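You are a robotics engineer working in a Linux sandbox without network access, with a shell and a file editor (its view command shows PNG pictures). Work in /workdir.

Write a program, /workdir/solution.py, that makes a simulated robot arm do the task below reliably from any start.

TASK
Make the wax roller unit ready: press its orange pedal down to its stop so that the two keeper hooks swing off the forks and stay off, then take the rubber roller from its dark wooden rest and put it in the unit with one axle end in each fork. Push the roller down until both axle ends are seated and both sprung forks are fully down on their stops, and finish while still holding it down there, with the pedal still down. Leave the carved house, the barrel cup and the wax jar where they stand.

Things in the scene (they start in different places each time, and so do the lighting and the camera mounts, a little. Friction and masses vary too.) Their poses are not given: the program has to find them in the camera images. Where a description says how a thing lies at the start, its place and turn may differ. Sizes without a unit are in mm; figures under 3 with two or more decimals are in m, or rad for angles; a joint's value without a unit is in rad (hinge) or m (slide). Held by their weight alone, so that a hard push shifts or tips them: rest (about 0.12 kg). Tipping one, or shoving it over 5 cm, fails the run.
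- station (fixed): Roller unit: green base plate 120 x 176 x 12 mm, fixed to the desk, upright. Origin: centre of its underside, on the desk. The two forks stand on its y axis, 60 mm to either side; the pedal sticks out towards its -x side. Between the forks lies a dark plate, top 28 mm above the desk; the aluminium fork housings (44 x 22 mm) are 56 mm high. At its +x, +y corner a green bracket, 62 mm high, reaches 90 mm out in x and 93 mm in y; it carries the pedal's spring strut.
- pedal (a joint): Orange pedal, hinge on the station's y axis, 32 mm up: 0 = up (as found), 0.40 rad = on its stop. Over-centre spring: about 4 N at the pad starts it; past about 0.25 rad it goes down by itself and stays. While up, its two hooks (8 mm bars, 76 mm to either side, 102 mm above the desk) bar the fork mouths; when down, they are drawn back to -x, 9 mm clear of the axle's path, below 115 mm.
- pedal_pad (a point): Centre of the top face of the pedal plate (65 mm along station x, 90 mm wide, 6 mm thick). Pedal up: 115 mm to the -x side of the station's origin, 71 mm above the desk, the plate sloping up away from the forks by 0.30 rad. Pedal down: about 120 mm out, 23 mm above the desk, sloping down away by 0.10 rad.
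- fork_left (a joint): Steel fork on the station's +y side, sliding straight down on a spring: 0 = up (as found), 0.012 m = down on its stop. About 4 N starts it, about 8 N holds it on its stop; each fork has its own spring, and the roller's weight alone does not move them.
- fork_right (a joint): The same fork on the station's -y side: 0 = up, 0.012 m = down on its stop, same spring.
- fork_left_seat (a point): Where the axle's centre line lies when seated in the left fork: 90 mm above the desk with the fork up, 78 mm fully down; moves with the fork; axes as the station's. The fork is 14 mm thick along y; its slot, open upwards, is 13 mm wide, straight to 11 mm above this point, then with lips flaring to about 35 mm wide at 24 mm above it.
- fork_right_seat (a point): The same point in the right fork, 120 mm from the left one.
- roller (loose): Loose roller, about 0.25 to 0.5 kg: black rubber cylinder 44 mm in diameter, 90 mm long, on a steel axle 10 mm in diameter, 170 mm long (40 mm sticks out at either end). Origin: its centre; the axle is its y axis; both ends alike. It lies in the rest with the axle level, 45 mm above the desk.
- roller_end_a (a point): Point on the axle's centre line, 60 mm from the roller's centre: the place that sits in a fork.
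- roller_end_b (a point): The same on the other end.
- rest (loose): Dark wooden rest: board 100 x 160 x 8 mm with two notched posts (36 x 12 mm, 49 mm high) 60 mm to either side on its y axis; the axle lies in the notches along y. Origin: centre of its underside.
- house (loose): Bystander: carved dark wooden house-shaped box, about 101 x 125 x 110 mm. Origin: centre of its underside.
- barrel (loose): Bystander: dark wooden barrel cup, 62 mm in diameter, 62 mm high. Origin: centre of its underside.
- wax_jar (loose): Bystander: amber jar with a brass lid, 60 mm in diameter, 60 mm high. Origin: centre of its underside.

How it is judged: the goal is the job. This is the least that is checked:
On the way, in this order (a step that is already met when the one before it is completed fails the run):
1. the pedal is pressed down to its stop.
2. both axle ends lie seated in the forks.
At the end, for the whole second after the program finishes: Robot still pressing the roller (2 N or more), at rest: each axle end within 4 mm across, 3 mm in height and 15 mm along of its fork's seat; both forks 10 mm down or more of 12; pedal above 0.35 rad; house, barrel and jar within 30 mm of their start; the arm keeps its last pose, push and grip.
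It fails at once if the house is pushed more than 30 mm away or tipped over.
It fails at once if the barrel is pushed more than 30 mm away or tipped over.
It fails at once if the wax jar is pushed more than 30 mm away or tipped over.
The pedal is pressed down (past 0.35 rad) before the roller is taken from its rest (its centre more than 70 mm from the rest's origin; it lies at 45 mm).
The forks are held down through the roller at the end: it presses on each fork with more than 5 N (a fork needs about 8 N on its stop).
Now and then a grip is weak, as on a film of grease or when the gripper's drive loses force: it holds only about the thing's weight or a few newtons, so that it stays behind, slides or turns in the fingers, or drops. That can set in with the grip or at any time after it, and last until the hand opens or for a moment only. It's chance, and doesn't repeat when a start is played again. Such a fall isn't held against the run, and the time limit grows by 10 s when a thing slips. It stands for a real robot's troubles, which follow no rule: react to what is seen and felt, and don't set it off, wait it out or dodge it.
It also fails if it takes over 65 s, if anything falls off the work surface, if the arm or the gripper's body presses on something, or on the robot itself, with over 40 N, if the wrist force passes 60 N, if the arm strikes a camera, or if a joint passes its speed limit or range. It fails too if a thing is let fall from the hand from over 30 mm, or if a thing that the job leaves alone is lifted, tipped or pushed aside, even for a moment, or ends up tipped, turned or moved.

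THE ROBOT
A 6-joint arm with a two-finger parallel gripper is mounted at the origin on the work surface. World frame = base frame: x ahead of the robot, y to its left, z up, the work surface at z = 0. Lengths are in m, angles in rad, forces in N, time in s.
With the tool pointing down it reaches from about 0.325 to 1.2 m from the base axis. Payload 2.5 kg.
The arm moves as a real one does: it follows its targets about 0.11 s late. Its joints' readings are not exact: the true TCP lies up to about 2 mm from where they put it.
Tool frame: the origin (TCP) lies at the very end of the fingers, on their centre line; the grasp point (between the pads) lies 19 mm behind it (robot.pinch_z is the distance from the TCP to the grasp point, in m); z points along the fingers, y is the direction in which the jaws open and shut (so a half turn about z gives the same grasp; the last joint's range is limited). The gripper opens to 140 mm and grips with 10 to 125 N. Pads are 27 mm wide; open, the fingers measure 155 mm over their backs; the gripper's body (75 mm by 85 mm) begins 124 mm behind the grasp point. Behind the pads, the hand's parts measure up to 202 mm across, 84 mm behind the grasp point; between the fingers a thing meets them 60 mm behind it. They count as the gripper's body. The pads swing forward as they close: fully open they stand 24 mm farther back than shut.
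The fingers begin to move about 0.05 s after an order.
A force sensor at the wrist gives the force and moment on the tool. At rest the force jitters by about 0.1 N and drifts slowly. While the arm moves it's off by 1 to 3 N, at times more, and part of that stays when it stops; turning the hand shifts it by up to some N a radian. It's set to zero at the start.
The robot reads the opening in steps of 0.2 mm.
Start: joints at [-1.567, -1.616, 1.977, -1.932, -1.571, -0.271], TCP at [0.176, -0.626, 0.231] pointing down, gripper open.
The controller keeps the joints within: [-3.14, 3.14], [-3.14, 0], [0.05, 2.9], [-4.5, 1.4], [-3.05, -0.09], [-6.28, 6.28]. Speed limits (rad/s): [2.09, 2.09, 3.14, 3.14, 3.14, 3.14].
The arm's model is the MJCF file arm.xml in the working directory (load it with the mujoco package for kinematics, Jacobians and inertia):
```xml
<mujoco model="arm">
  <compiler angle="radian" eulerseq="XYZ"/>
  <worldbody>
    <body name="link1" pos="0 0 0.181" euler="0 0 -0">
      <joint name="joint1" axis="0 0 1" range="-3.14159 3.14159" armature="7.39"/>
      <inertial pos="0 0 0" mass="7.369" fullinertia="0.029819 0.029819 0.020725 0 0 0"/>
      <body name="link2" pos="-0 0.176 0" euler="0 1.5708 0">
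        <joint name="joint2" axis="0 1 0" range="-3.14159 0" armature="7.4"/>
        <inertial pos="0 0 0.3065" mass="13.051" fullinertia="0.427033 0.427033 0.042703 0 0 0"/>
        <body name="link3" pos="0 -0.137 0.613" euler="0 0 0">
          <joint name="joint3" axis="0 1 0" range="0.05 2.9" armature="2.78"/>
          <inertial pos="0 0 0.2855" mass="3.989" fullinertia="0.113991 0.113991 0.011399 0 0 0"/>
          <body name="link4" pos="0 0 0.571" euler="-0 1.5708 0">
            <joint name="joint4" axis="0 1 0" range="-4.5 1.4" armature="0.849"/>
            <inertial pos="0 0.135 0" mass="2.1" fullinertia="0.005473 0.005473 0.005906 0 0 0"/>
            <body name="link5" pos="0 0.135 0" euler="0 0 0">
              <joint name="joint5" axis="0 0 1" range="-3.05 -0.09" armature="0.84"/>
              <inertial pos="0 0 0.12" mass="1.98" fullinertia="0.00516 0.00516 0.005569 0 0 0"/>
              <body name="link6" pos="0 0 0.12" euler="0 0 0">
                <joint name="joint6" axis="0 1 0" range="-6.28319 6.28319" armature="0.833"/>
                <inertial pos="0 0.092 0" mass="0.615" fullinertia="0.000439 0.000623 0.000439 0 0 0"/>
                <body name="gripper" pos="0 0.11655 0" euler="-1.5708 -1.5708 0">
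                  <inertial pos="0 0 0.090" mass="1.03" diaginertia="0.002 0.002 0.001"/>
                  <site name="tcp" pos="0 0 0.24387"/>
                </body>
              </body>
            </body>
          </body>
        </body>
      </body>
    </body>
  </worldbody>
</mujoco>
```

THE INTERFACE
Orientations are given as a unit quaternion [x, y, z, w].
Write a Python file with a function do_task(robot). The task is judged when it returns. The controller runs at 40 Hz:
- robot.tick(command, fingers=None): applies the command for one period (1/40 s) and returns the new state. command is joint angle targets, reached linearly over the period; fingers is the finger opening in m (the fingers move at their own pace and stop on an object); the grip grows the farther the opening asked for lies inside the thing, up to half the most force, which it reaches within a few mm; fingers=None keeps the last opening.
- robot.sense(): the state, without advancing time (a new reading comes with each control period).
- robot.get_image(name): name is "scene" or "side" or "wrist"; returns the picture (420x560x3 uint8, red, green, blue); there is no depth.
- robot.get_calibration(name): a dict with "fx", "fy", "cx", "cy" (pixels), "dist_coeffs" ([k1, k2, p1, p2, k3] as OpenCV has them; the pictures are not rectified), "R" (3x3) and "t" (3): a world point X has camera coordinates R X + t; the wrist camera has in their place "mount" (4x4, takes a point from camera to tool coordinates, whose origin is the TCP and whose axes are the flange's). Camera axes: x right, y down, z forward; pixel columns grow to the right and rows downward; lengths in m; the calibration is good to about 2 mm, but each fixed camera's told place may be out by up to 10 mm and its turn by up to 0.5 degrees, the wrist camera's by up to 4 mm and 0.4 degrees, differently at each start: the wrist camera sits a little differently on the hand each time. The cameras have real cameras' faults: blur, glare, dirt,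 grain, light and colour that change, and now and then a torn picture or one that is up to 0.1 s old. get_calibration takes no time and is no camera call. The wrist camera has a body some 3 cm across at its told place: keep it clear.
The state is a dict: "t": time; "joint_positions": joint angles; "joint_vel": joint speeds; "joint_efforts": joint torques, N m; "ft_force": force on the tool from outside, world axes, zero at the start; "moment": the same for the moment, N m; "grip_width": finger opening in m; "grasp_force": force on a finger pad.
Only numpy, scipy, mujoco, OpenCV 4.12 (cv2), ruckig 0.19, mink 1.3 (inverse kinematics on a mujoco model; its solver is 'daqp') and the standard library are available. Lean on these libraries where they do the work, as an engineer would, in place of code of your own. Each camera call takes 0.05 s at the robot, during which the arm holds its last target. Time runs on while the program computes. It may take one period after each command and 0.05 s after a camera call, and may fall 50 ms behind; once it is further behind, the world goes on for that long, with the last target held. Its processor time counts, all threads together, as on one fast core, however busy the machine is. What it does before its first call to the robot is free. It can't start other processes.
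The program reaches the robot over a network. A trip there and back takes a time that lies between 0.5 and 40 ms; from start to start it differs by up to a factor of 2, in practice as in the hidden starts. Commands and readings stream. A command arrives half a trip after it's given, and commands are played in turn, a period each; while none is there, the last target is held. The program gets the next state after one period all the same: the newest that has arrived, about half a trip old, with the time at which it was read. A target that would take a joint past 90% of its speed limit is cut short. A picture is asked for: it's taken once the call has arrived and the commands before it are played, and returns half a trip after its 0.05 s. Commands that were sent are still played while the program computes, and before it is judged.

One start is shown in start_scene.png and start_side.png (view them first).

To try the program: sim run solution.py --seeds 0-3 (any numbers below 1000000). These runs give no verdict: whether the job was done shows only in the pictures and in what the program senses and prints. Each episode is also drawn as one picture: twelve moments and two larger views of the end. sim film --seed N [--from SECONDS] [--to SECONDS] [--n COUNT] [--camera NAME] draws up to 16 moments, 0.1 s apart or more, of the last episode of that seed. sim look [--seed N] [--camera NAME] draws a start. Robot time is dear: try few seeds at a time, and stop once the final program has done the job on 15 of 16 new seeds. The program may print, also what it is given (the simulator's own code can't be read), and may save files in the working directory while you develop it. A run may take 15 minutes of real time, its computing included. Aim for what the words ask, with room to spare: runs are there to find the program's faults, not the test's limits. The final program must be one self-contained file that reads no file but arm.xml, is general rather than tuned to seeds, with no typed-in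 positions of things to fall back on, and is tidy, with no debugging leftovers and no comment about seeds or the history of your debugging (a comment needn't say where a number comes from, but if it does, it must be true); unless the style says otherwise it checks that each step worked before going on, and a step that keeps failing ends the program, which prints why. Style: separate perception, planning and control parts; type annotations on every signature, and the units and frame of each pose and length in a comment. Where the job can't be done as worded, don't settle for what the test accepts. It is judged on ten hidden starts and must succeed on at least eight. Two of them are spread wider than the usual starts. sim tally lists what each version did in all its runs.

```bash
cd /workdir; ls -la; sim --help; cat arm.xml | head -5; nproc; python -V
```

View /workdir/start_scene.png

View /workdir/start_side.png

```text
total 508
drwxr-xr-x  3 agent agent   4096 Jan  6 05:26 .
drwxr-xr-x 23 root  root    4096 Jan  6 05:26 ..
-rw-r--r--  1 agent agent   1916 Jan  1  1970 arm.xml
drwxr-xr-x  2 agent agent   4096 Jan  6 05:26 pics
-rw-r--r--  1 agent agent 307118 Jan  1  1970 start_scene.png
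-rw-r--r--  1 agent agent 195042 Jan  1  1970 start_side.png
usage: sim [-h] {run,look,film,tally} ...

positional arguments:
  {run,look,film,tally}

options:
  -h, --help            show this help message and exit
<mujoco model="arm">
  <compiler angle="radian" eulerseq="XYZ"/>
  <worldbody>
    <body name="link1" pos="0 0 0.181" euler="0 0 -0">
      <joint name="joint1" axis="0 0 1" range="-3.14159 3.14159" armature="7.39"/>
4
Python 3.13.15
```

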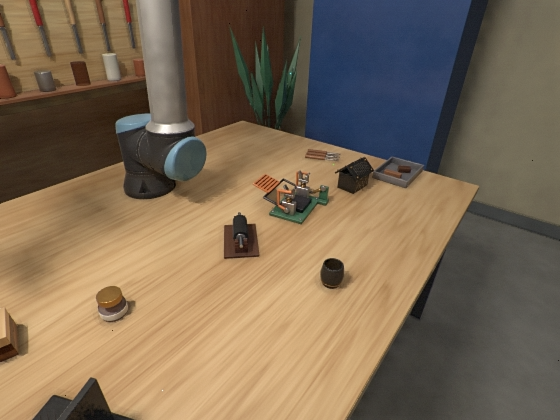

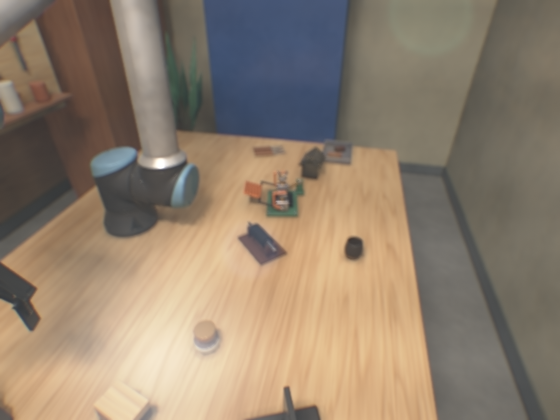

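```bash
cd /workdir; for c in run look film tally; do sim $c --help; done; ls pics; for s in 0 1 2 3; do sim look --seed $s; done; sim look --seed 0 --camera wrist; ls pics
```

```text
usage: sim run [-h] [--seeds SEEDS] [--film] program

positional arguments:
  program

options:
  -h, --help     show this help message and exit
  --seeds SEEDS
  --film
usage: sim look [-h] [--seed SEED] [--camera CAMERA]

options:
  -h, --help       show this help message and exit
  --seed SEED
  --camera CAMERA
usage: sim film [-h] [--seed SEED] [--from START] [--to STOP] [--n N]
                [--camera CAMERA]

options:
  -h, --help       show this help message and exit
  --seed SEED
  --from START
  --to STOP
  --n N
  --camera CAMERA
usage: sim tally [-h] [program]

positional arguments:
  program

options:
  -h, --help  show this help message and exit
picture: /workdir/pics/look_1.png
picture: /workdir/pics/look_2.png
picture: /workdir/pics/look_3.png
picture: /workdir/pics/look_4.png
picture: /workdir/pics/look_5.png
look_1.png
look_2.png
look_3.png
look_4.png
look_5.png
```

```bash
cd /workdir; for s in 4 5 6 7 8 9 10 11; do sim look --seed $s; done; python -c "
import cv2,numpy as np
ims=[cv2.imread(f'pics/look_{i}.png') for i in [1,2,3,4,6,7,8,9,10,11,12,13]]
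print([i.shape for i in ims])
cv2.imwrite('m.png',np.vstack([np.hstack(ims[i:i+3]) for i in range(0,12,3)]))"
```

View /workdir/m.png

View /workdir/pics/look_5.png

```text
picture: /workdir/pics/look_6.png
picture: /workdir/pics/look_7.png
picture: /workdir/pics/look_8.png
picture: /workdir/pics/look_9.png
picture: /workdir/pics/look_10.png
picture: /workdir/pics/look_11.png
picture: /workdir/pics/look_12.png
picture: /workdir/pics/look_13.png
[(420, 560, 3), (420, 560, 3), (420, 560, 3), (420, 560, 3), (420, 560, 3), (420, 560, 3), (420, 560, 3), (420, 560, 3), (420, 560, 3), (420, 560, 3), (420, 560, 3), (420, 560, 3)]
```

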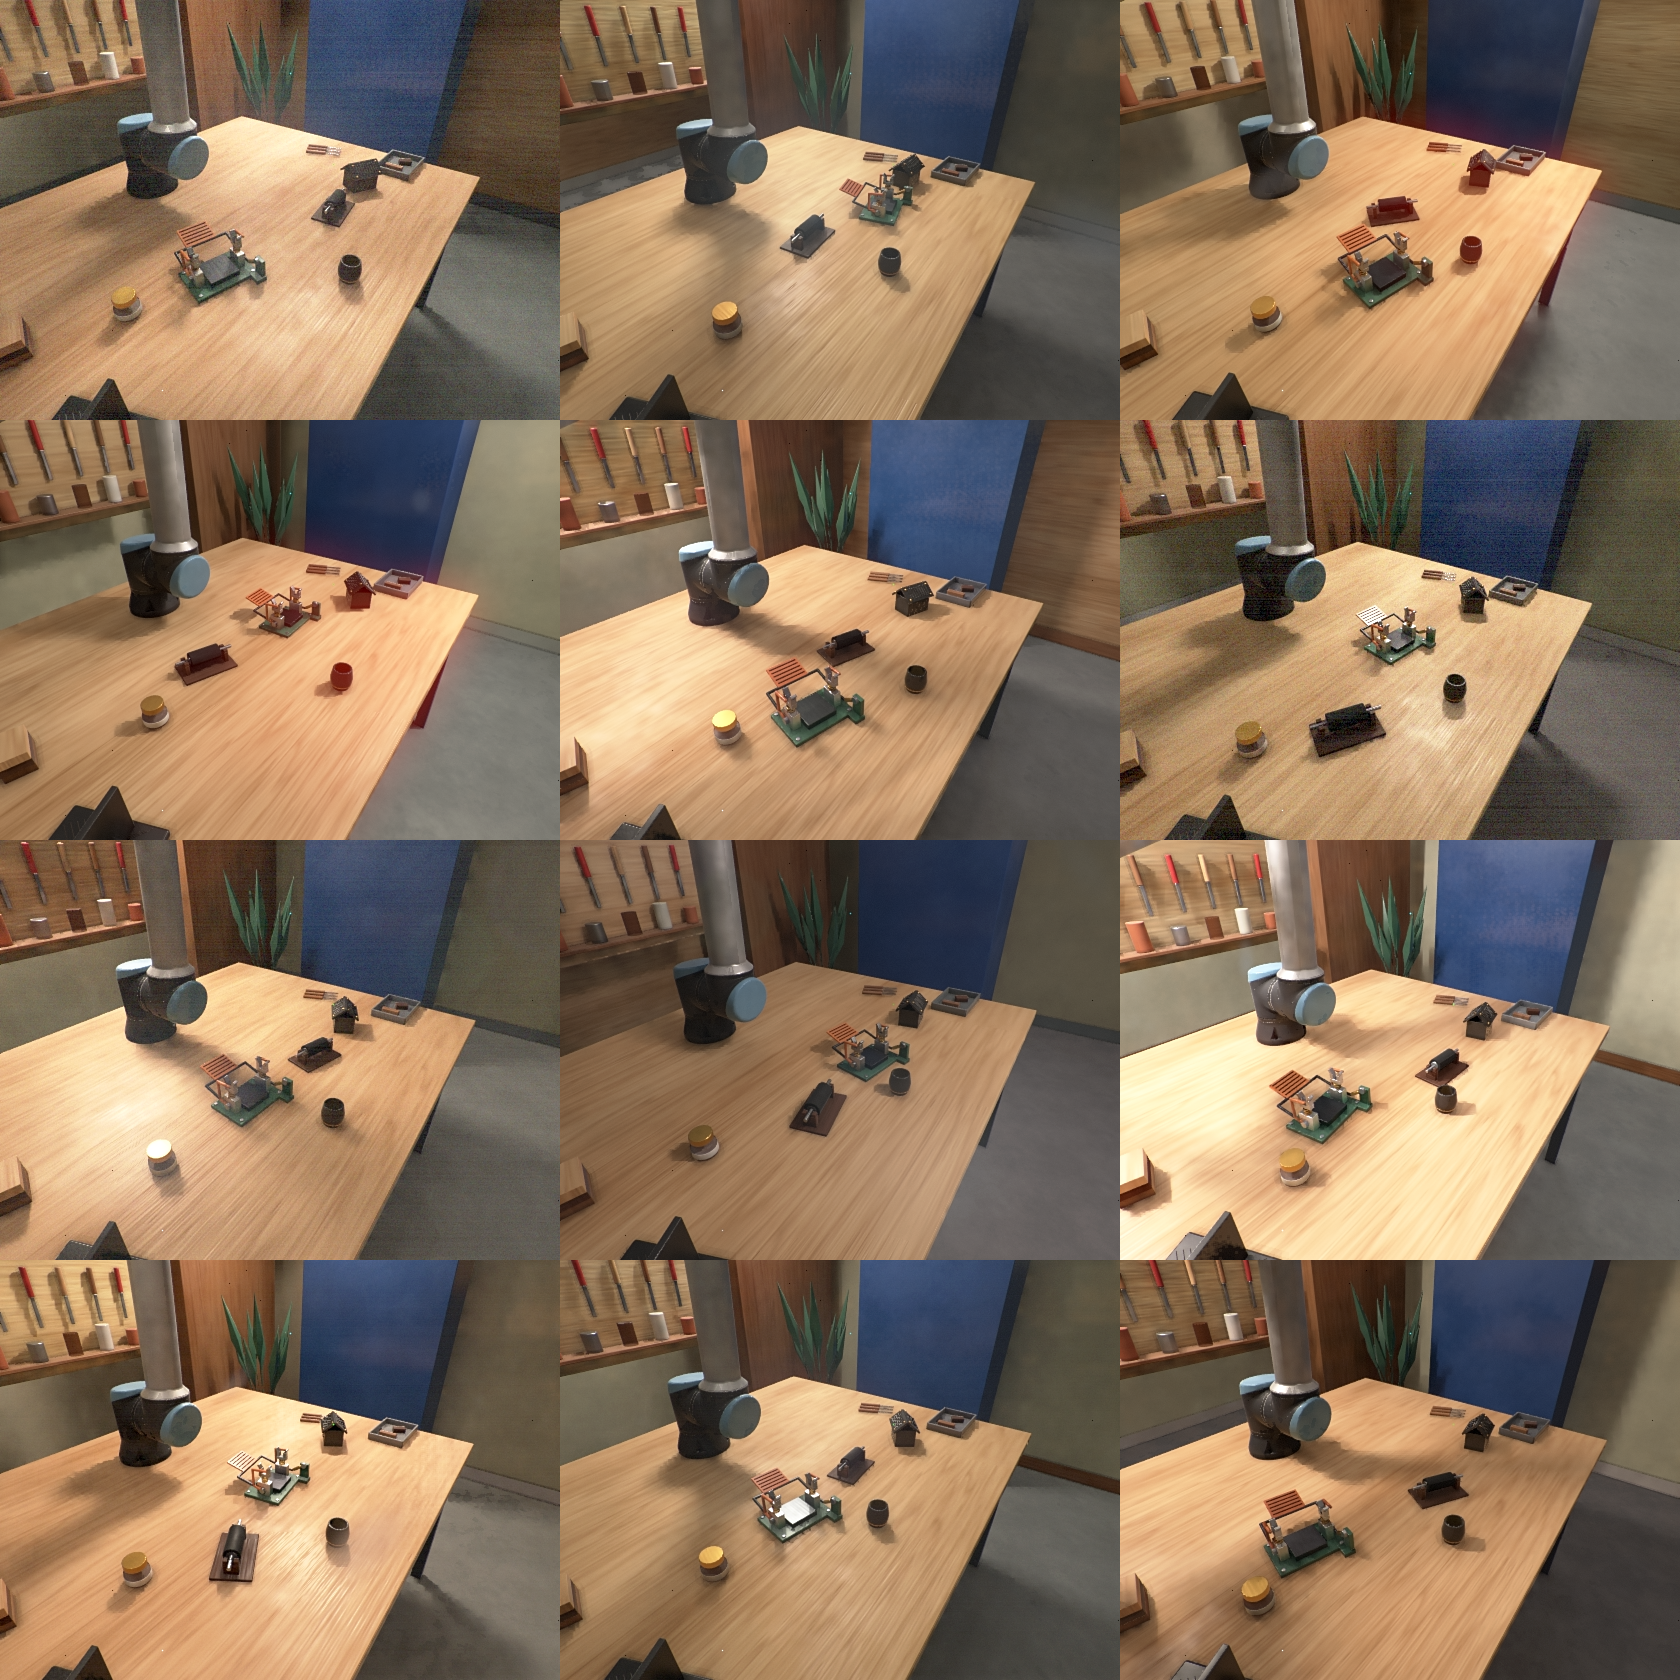

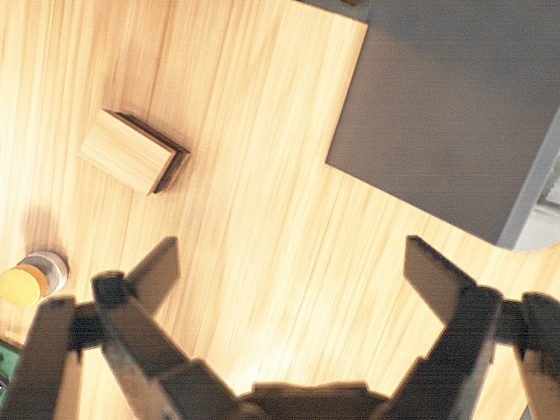

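```bash
cd /workdir; mkdir -p data; cat > probe0.py <<'E'
import numpy as np, pickle
def do_task(robot):
    np.set_printoptions(precision=4,suppress=True)
    for n in ['scene','side','wrist']: print(n,robot.get_calibration(n))
    print(robot.sense(), robot.pinch_z, [a for a in dir(robot) if a[0]!='_'])
E
sim run probe0.py --seeds 0; python -c "
import mujoco,numpy as np
m=mujoco.MjModel.from_xml_path('arm.xml');d=mujoco.MjData(m);d.qpos[:]=[-1.567, -1.616, 1.977, -1.932, -1.571, -0.271];mujoco.mj_forward(m,d);print(d.site_xpos,d.site_xmat.reshape(3,3))"
```

```text
seed 0: ran (1.3 s)
  peaks (forces smoothed over 0.04 s; joint_speed as a share of its limit): {'wrist_N': 0.02, 'joint_speed': 0.0}
  printed:
    scene {'fx': 344.3475, 'fy': 343.9275, 'cx': 276.805, 'cy': 211.69625, 'dist_coeffs': array([-0.0525,  0.0642,  0.0005,  0.0004, -0.0226]), 'R': array([[ 0.8057,  0.5923,  0.0016],
           [ 0.3222, -0.436 , -0.8403],
           [-0.497 ,  0.6776, -0.5421]]), 't': array([-0.4773, -0.0849,  1.3253])}
    side {'fx': 342.97375, 'fy': 342.57124999999996, 'cx': 283.70875, 'cy': 212.5975, 'dist_coeffs': array([-0.0529,  0.0582,  0.0001,  0.0002, -0.0191]), 'R': array([[ 0.9805,  0.1965,  0.0059],
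           [ 0.1159, -0.5536, -0.8247],
           [-0.1588,  0.8092, -0.5656]]), 't': array([-0.5604,  0.0266,  1.2356])}
    wrist {'fx': 342.46625, 'fy': 341.97625, 'cx': 279.59625, 'cy': 205.88625000000002, 'dist_coeffs': array([-0.0549,  0.062 ,  0.0002, -0.    , -0.021 ]), 'mount': array([[ 0.001 , -0.9732, -0.23  ,  0.0773],
           [ 1.    ,  0.0009,  0.0006, -0.0072],
           [-0.0003, -0.23  ,  0.9732, -0.2238],
           [ 0.    ,  0.    ,  0.    ,  1.    ]])}
    {'t': 0.0, 'joint_positions': array([-1.567 , -1.6163,  1.9774, -1.9319, -1.5708, -0.271 ]), 'joint_vel': array([ 0.0004, -0.0003, -0.0006, -0.0003, -0.0007, -0.0001]), 'joint_efforts': array([  0.0118, -40.2441, -44.6974,  -4.276 ,  -0.0041,   0.0051]), 'ft_force': array([0., 0., 0.]), 'moment': array([-0.0001, -0.0009,  0.0005]), 'grasp_force': 0.0, 'grip_width': 0.140058} 0.0188 ['MotionError', 'get_calibration', 'get_image', 'pinch_z', 'sense', 'tick']
1 run
[[ 0.17630313 -0.62590297  0.23129264]] [[ 2.71354441e-01 -9.62479467e-01 -2.06461802e-04]
 [-9.62479480e-01 -2.71354402e-01 -1.98095323e-04]
 [ 1.34638363e-04  2.52469293e-04 -9.99999959e-01]]
```

```bash
cd /workdir; cat > base.py <<'E'
import numpy as np, pickle, mujoco, mink, ruckig, cv2, time
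from scipy.spatial.transform import Rotation
DT=1/40
def tool_T(p):
    T=np.eye(4); T[:3,:3]=Rotation.from_euler('ZYX',[p[3],p[4],np.pi]).as_matrix(); T[:3,3]=p[:3]; return T
class Kin:
    def __init__(s):
        s.m=mujoco.MjModel.from_xml_path('arm.xml'); s.c=mink.Configuration(s.m); s.t=mink.FrameTask('tcp','site',1.,1.)
    def fk(s,q):
        s.c.update(q); return s.c.get_transform_frame_to_world('tcp','site').as_matrix()
    def ik(s,T,q):
        s.c.update(q); s.t.set_target(mink.SE3.from_matrix(T))
        for _ in range(10):
            s.c.integrate_inplace(mink.solve_ik(s.c,[s.t],1.,'daqp',damping=1e-9),1.)
            if np.linalg.norm(s.t.compute_error(s.c))<1e-6: break
        return s.c.q.copy()
class Arm:
    def __init__(s,r,k):
        s.r=r; s.k=k; s.st=r.sense(); s.q=s.st['joint_positions'].copy(); T=k.fk(s.q)
        s.p=np.array([*T[:3,3],np.arctan2(T[1,0],T[0,0]),0.]); s.log=[]
    def step(s,p,f=None):
        s.p=np.array(p,float); s.q=s.k.ik(tool_T(s.p),s.q); s.st=s.r.tick(s.q,f); s.log.append((s.p,s.st))
    def move(s,p,v=.5):
        o=ruckig.Ruckig(5); i=ruckig.InputParameter(5); i.current_position=list(s.p); i.target_position=list(p)
        i.max_velocity=[v]*3+[2.,1.]; i.max_acceleration=[1.2]*3+[5.,3.]; i.max_jerk=[8.]*3+[30.,20.]; i.synchronization=ruckig.Synchronization.Phase
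        tr=ruckig.Trajectory(5); o.calculate(i,tr)
        for t in np.arange(DT,tr.duration+DT,DT): s.step(tr.at_time(min(t,tr.duration))[0])
    def hold(s,t,f=None):
        for _ in range(round(t/DT)): s.step(s.p,f)
E
cat base.py - > probe1.py <<'E'
def do_task(robot):
    k=Kin(); a=Arm(robot,k); out=dict(cal={n:robot.get_calibration(n) for n in ['scene','side','wrist']},views=[])
    out['scene']=robot.get_image('scene'); out['side']=robot.get_image('side')
    def shot():
        a.hold(.4); im=robot.get_image('wrist'); a.hold(DT); out['views'].append((im,k.fk(a.st['joint_positions']),a.p))
        return im
    a.move([.55,-.15,.36,0,0]); shot()
    a.move([.55,.15,.36,0,0]); shot()
    for y in [.22,0,-.22]:
        a.move([.55,y,.17,0,0]); shot()
    for y in [-.25,-.05,.15]:
        a.move([.58,y,.17,np.pi/2,0]); shot()
    for y in [.25,.05,-.15]:
        a.move([.58,y,.17,-np.pi/2,0]); shot()
    out['log']=a.log
    import os
    pickle.dump(out,open(f'data/p1_{len(os.listdir("data"))}.pkl','wb')); print(a.st['t'])
E
sim run probe1.py --seeds 0-2; ls data
```

```text
seed 0: ran (20.02 s)
  peaks (forces smoothed over 0.04 s; joint_speed as a share of its limit): {'wrist_N': 2.58, 'joint_speed': 0.67}
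  printed:
    18.7083
seed 1: ran (19.92 s)
  peaks (forces smoothed over 0.04 s; joint_speed as a share of its limit): {'wrist_N': 2.57, 'joint_speed': 0.67}
  printed:
    18.6167
seed 2: ran (20.01 s)
  peaks (forces smoothed over 0.04 s; joint_speed as a share of its limit): {'wrist_N': 2.58, 'joint_speed': 0.67}
  printed:
    18.7
seed 0 drawn, picture: /workdir/pics/film_4_0.png
seed 1 drawn, picture: /workdir/pics/film_4_1.png
seed 2 drawn, picture: /workdir/pics/film_4_2.png
3 run
p1_0.pkl
p1_1.pkl
p1_2.pkl
```

```bash
cd /workdir; cat > mont.py <<'E'
import cv2,numpy as np
def mont(ims,f,n=4):
    ims=list(ims)
    while len(ims)%n: ims.append(np.zeros_like(ims[0]))
    cv2.imwrite(f,np.vstack([np.hstack(ims[i:i+n]) for i in range(0,len(ims),n)])[...,::-1])
E
python -c "
import pickle;from mont import *
for i in range(3):
    d=pickle.load(open(f'data/p1_{i}.pkl','rb')); mont([v[0] for v in d['views']],f'm{i}.png',3)"
```

View /workdir/m0.png

View /workdir/m1.png

View /workdir/m2.png

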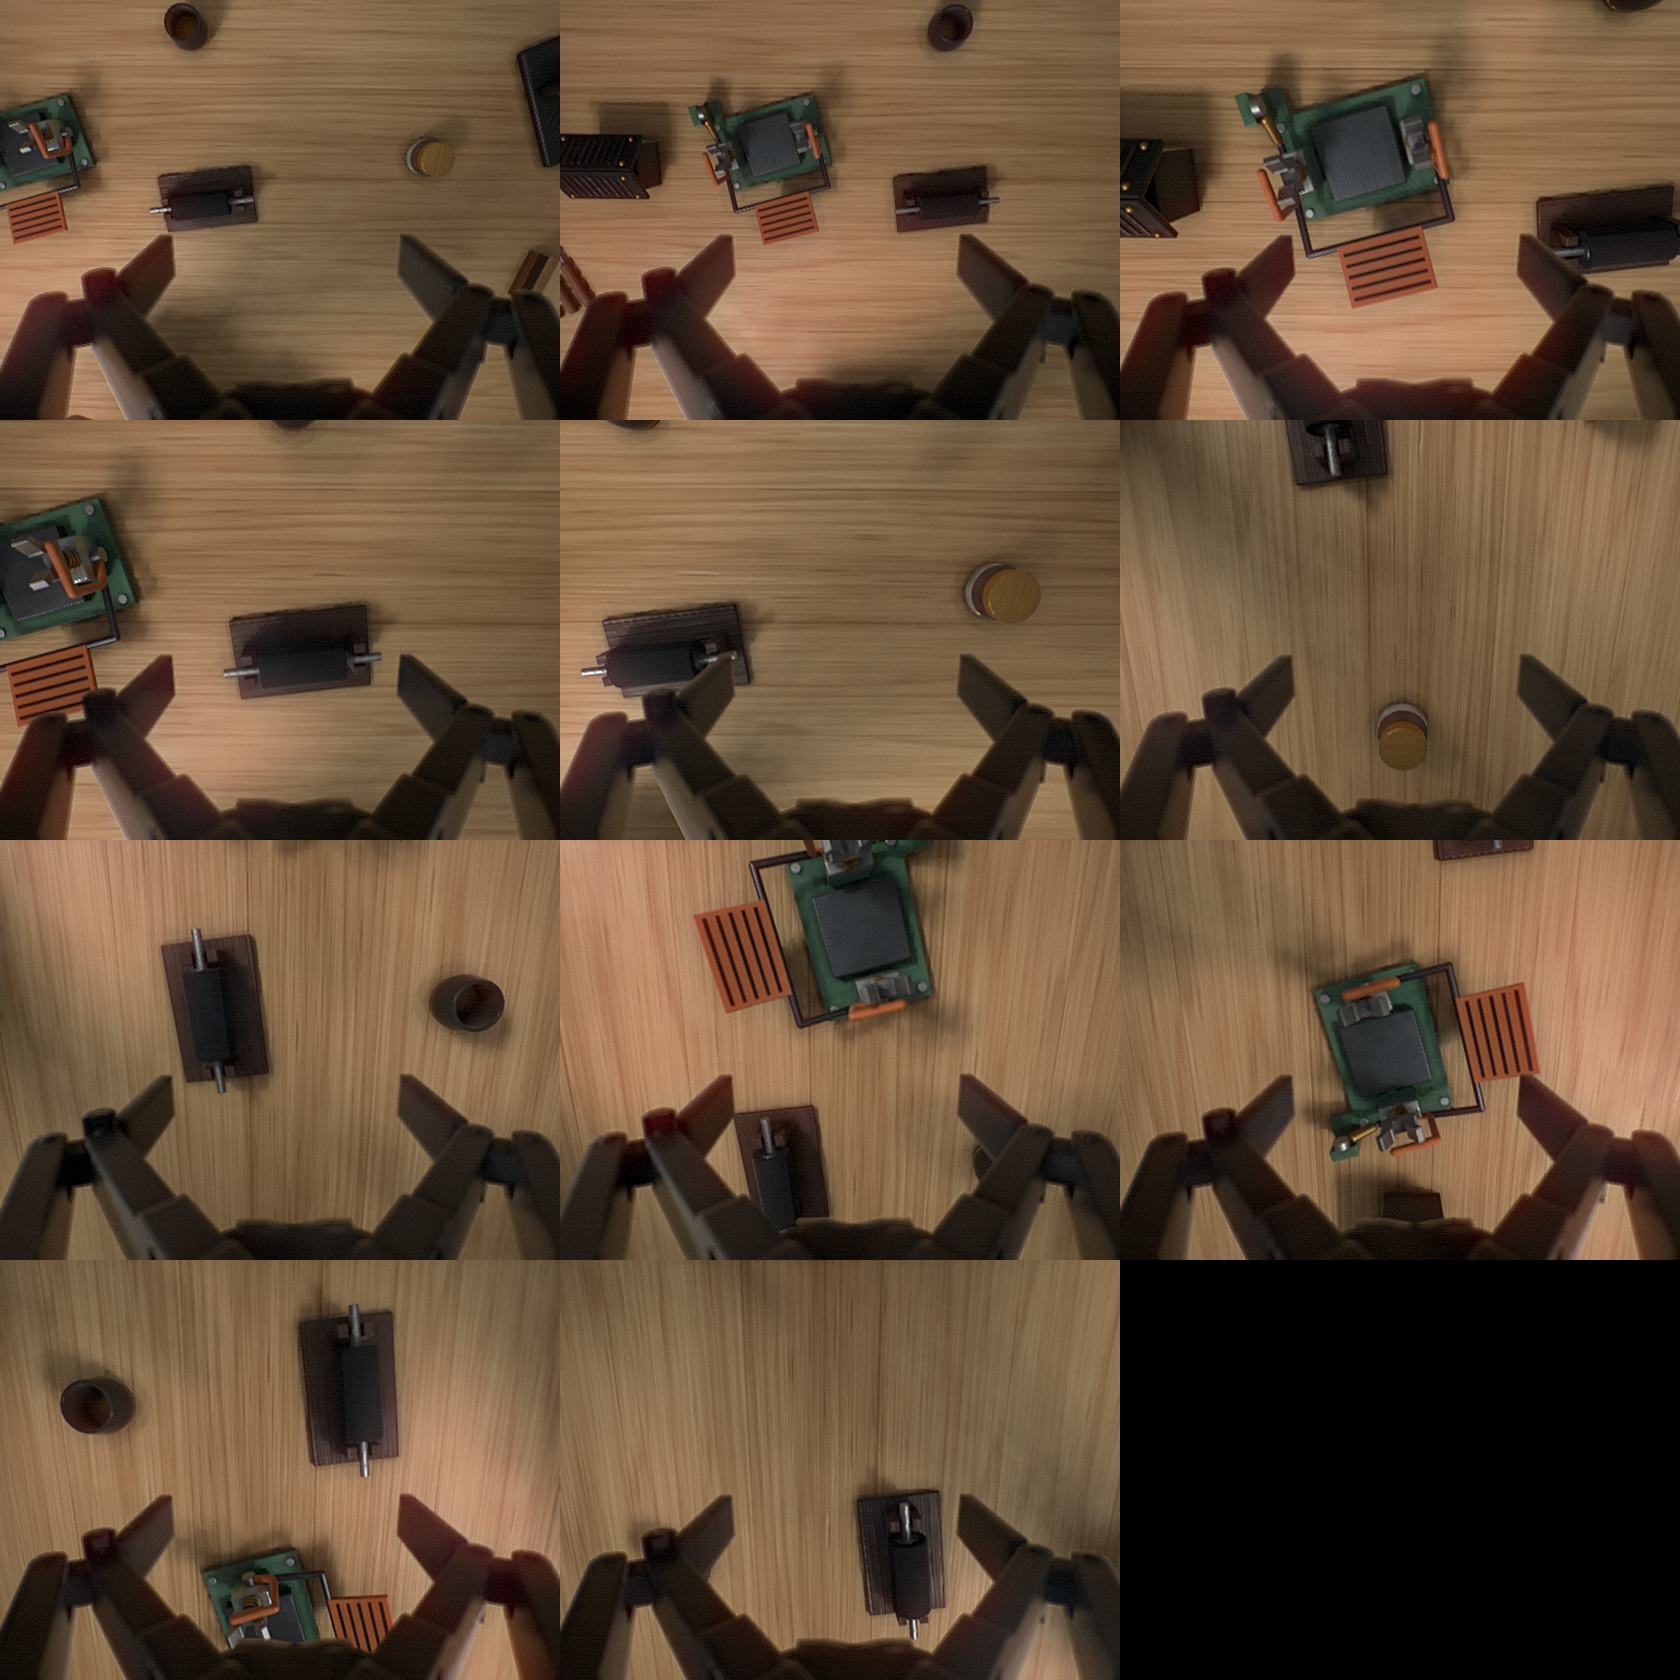

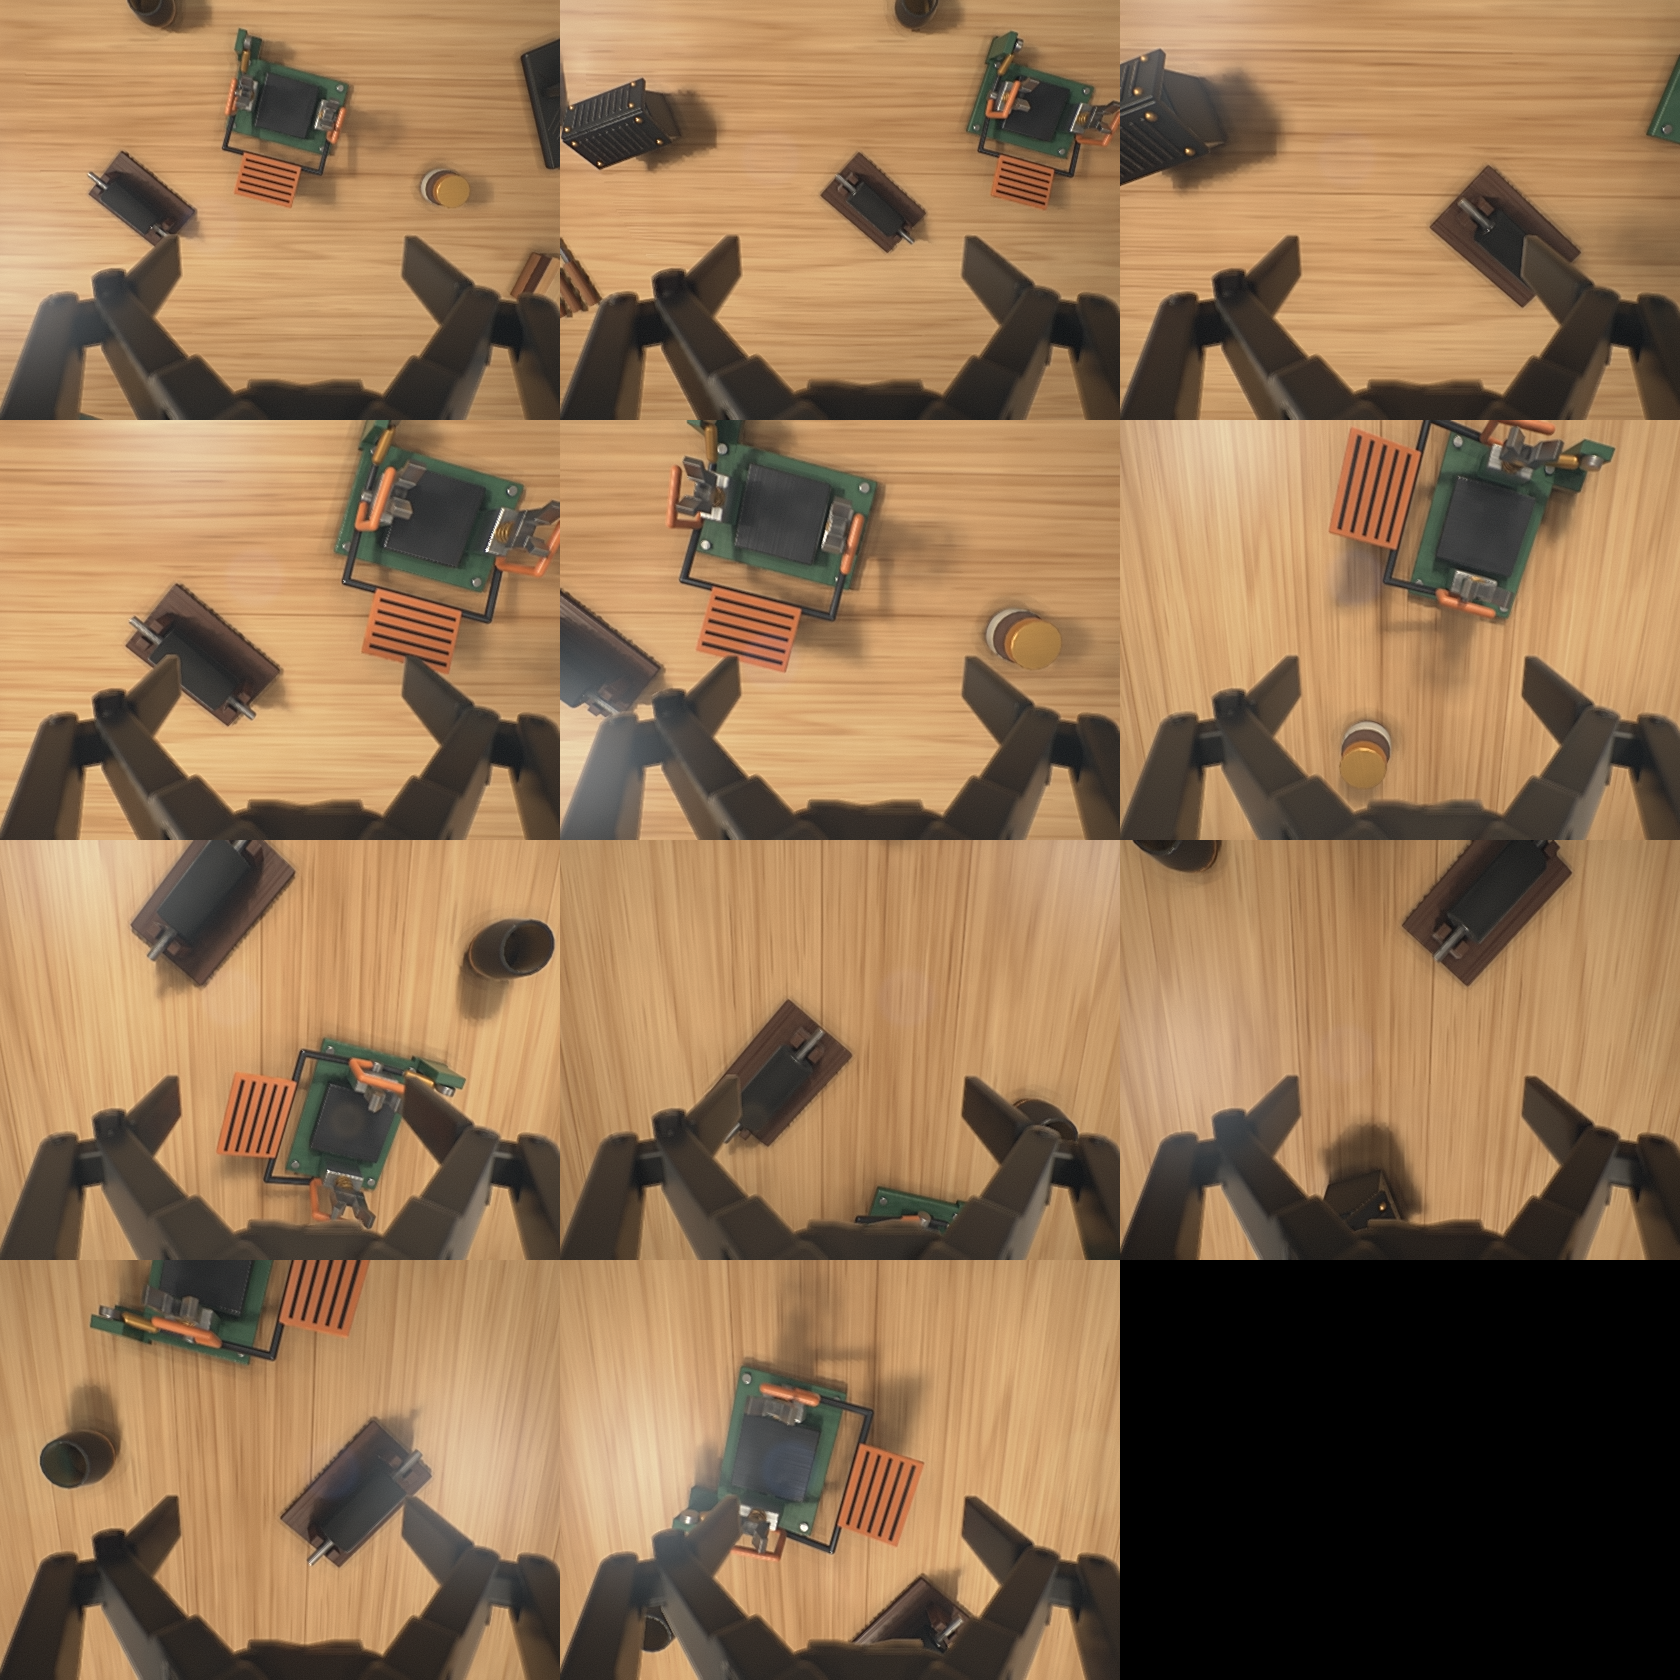

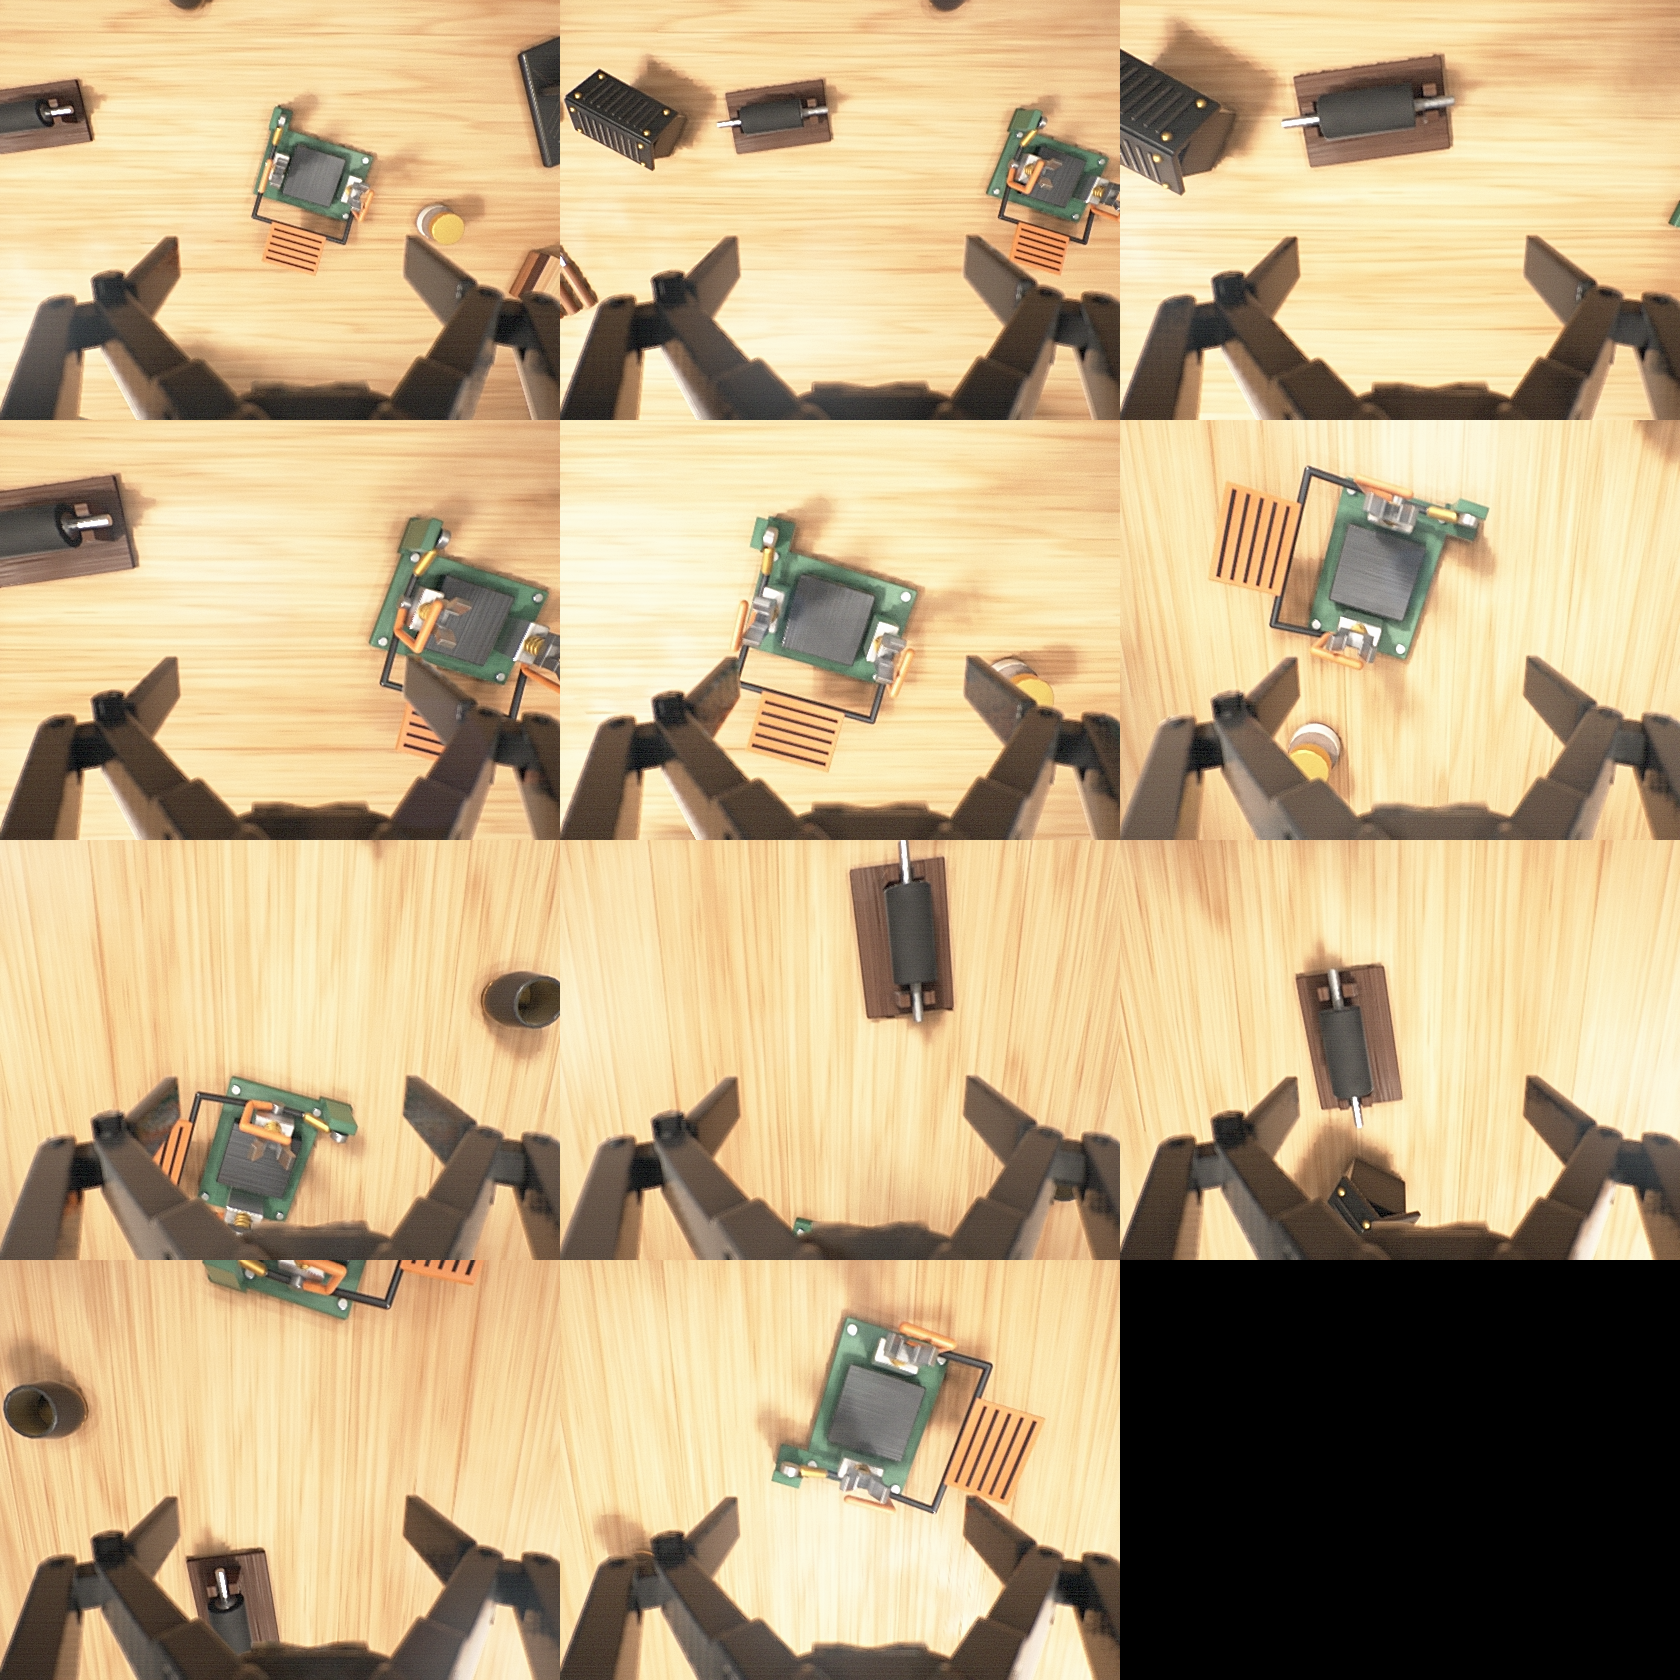

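```bash
cd /workdir; python -c "
import pickle;from mont import *
o=[]
for i,j,(u,v) in [(0,6,(215,170)),(1,7,(220,230)),(2,8,(230,205)),(0,5+3,(255,205)),(2,4,(265,200))]:
    d=pickle.load(open(f'data/p1_{i}.pkl','rb')); im=d['views'][j][0][v-110:v+110,u-110:u+110]
    L=np.log(cv2.GaussianBlur(im.astype('f4'),(0,0),.8)+8)
    for c in [None,L[...,0]-L[...,2],L[...,0]-L[...,1],L[...,0]]:
        x=im if c is None else np.dstack([cv2.normalize(c,None,0,255,cv2.NORM_MINMAX).astype('u1')]*3)
        o.append(cv2.resize(x,None,fx=2,fy=2,interpolation=cv2.INTER_CUBIC))
mont(o,'m.png',4)"
```

View /workdir/m.png

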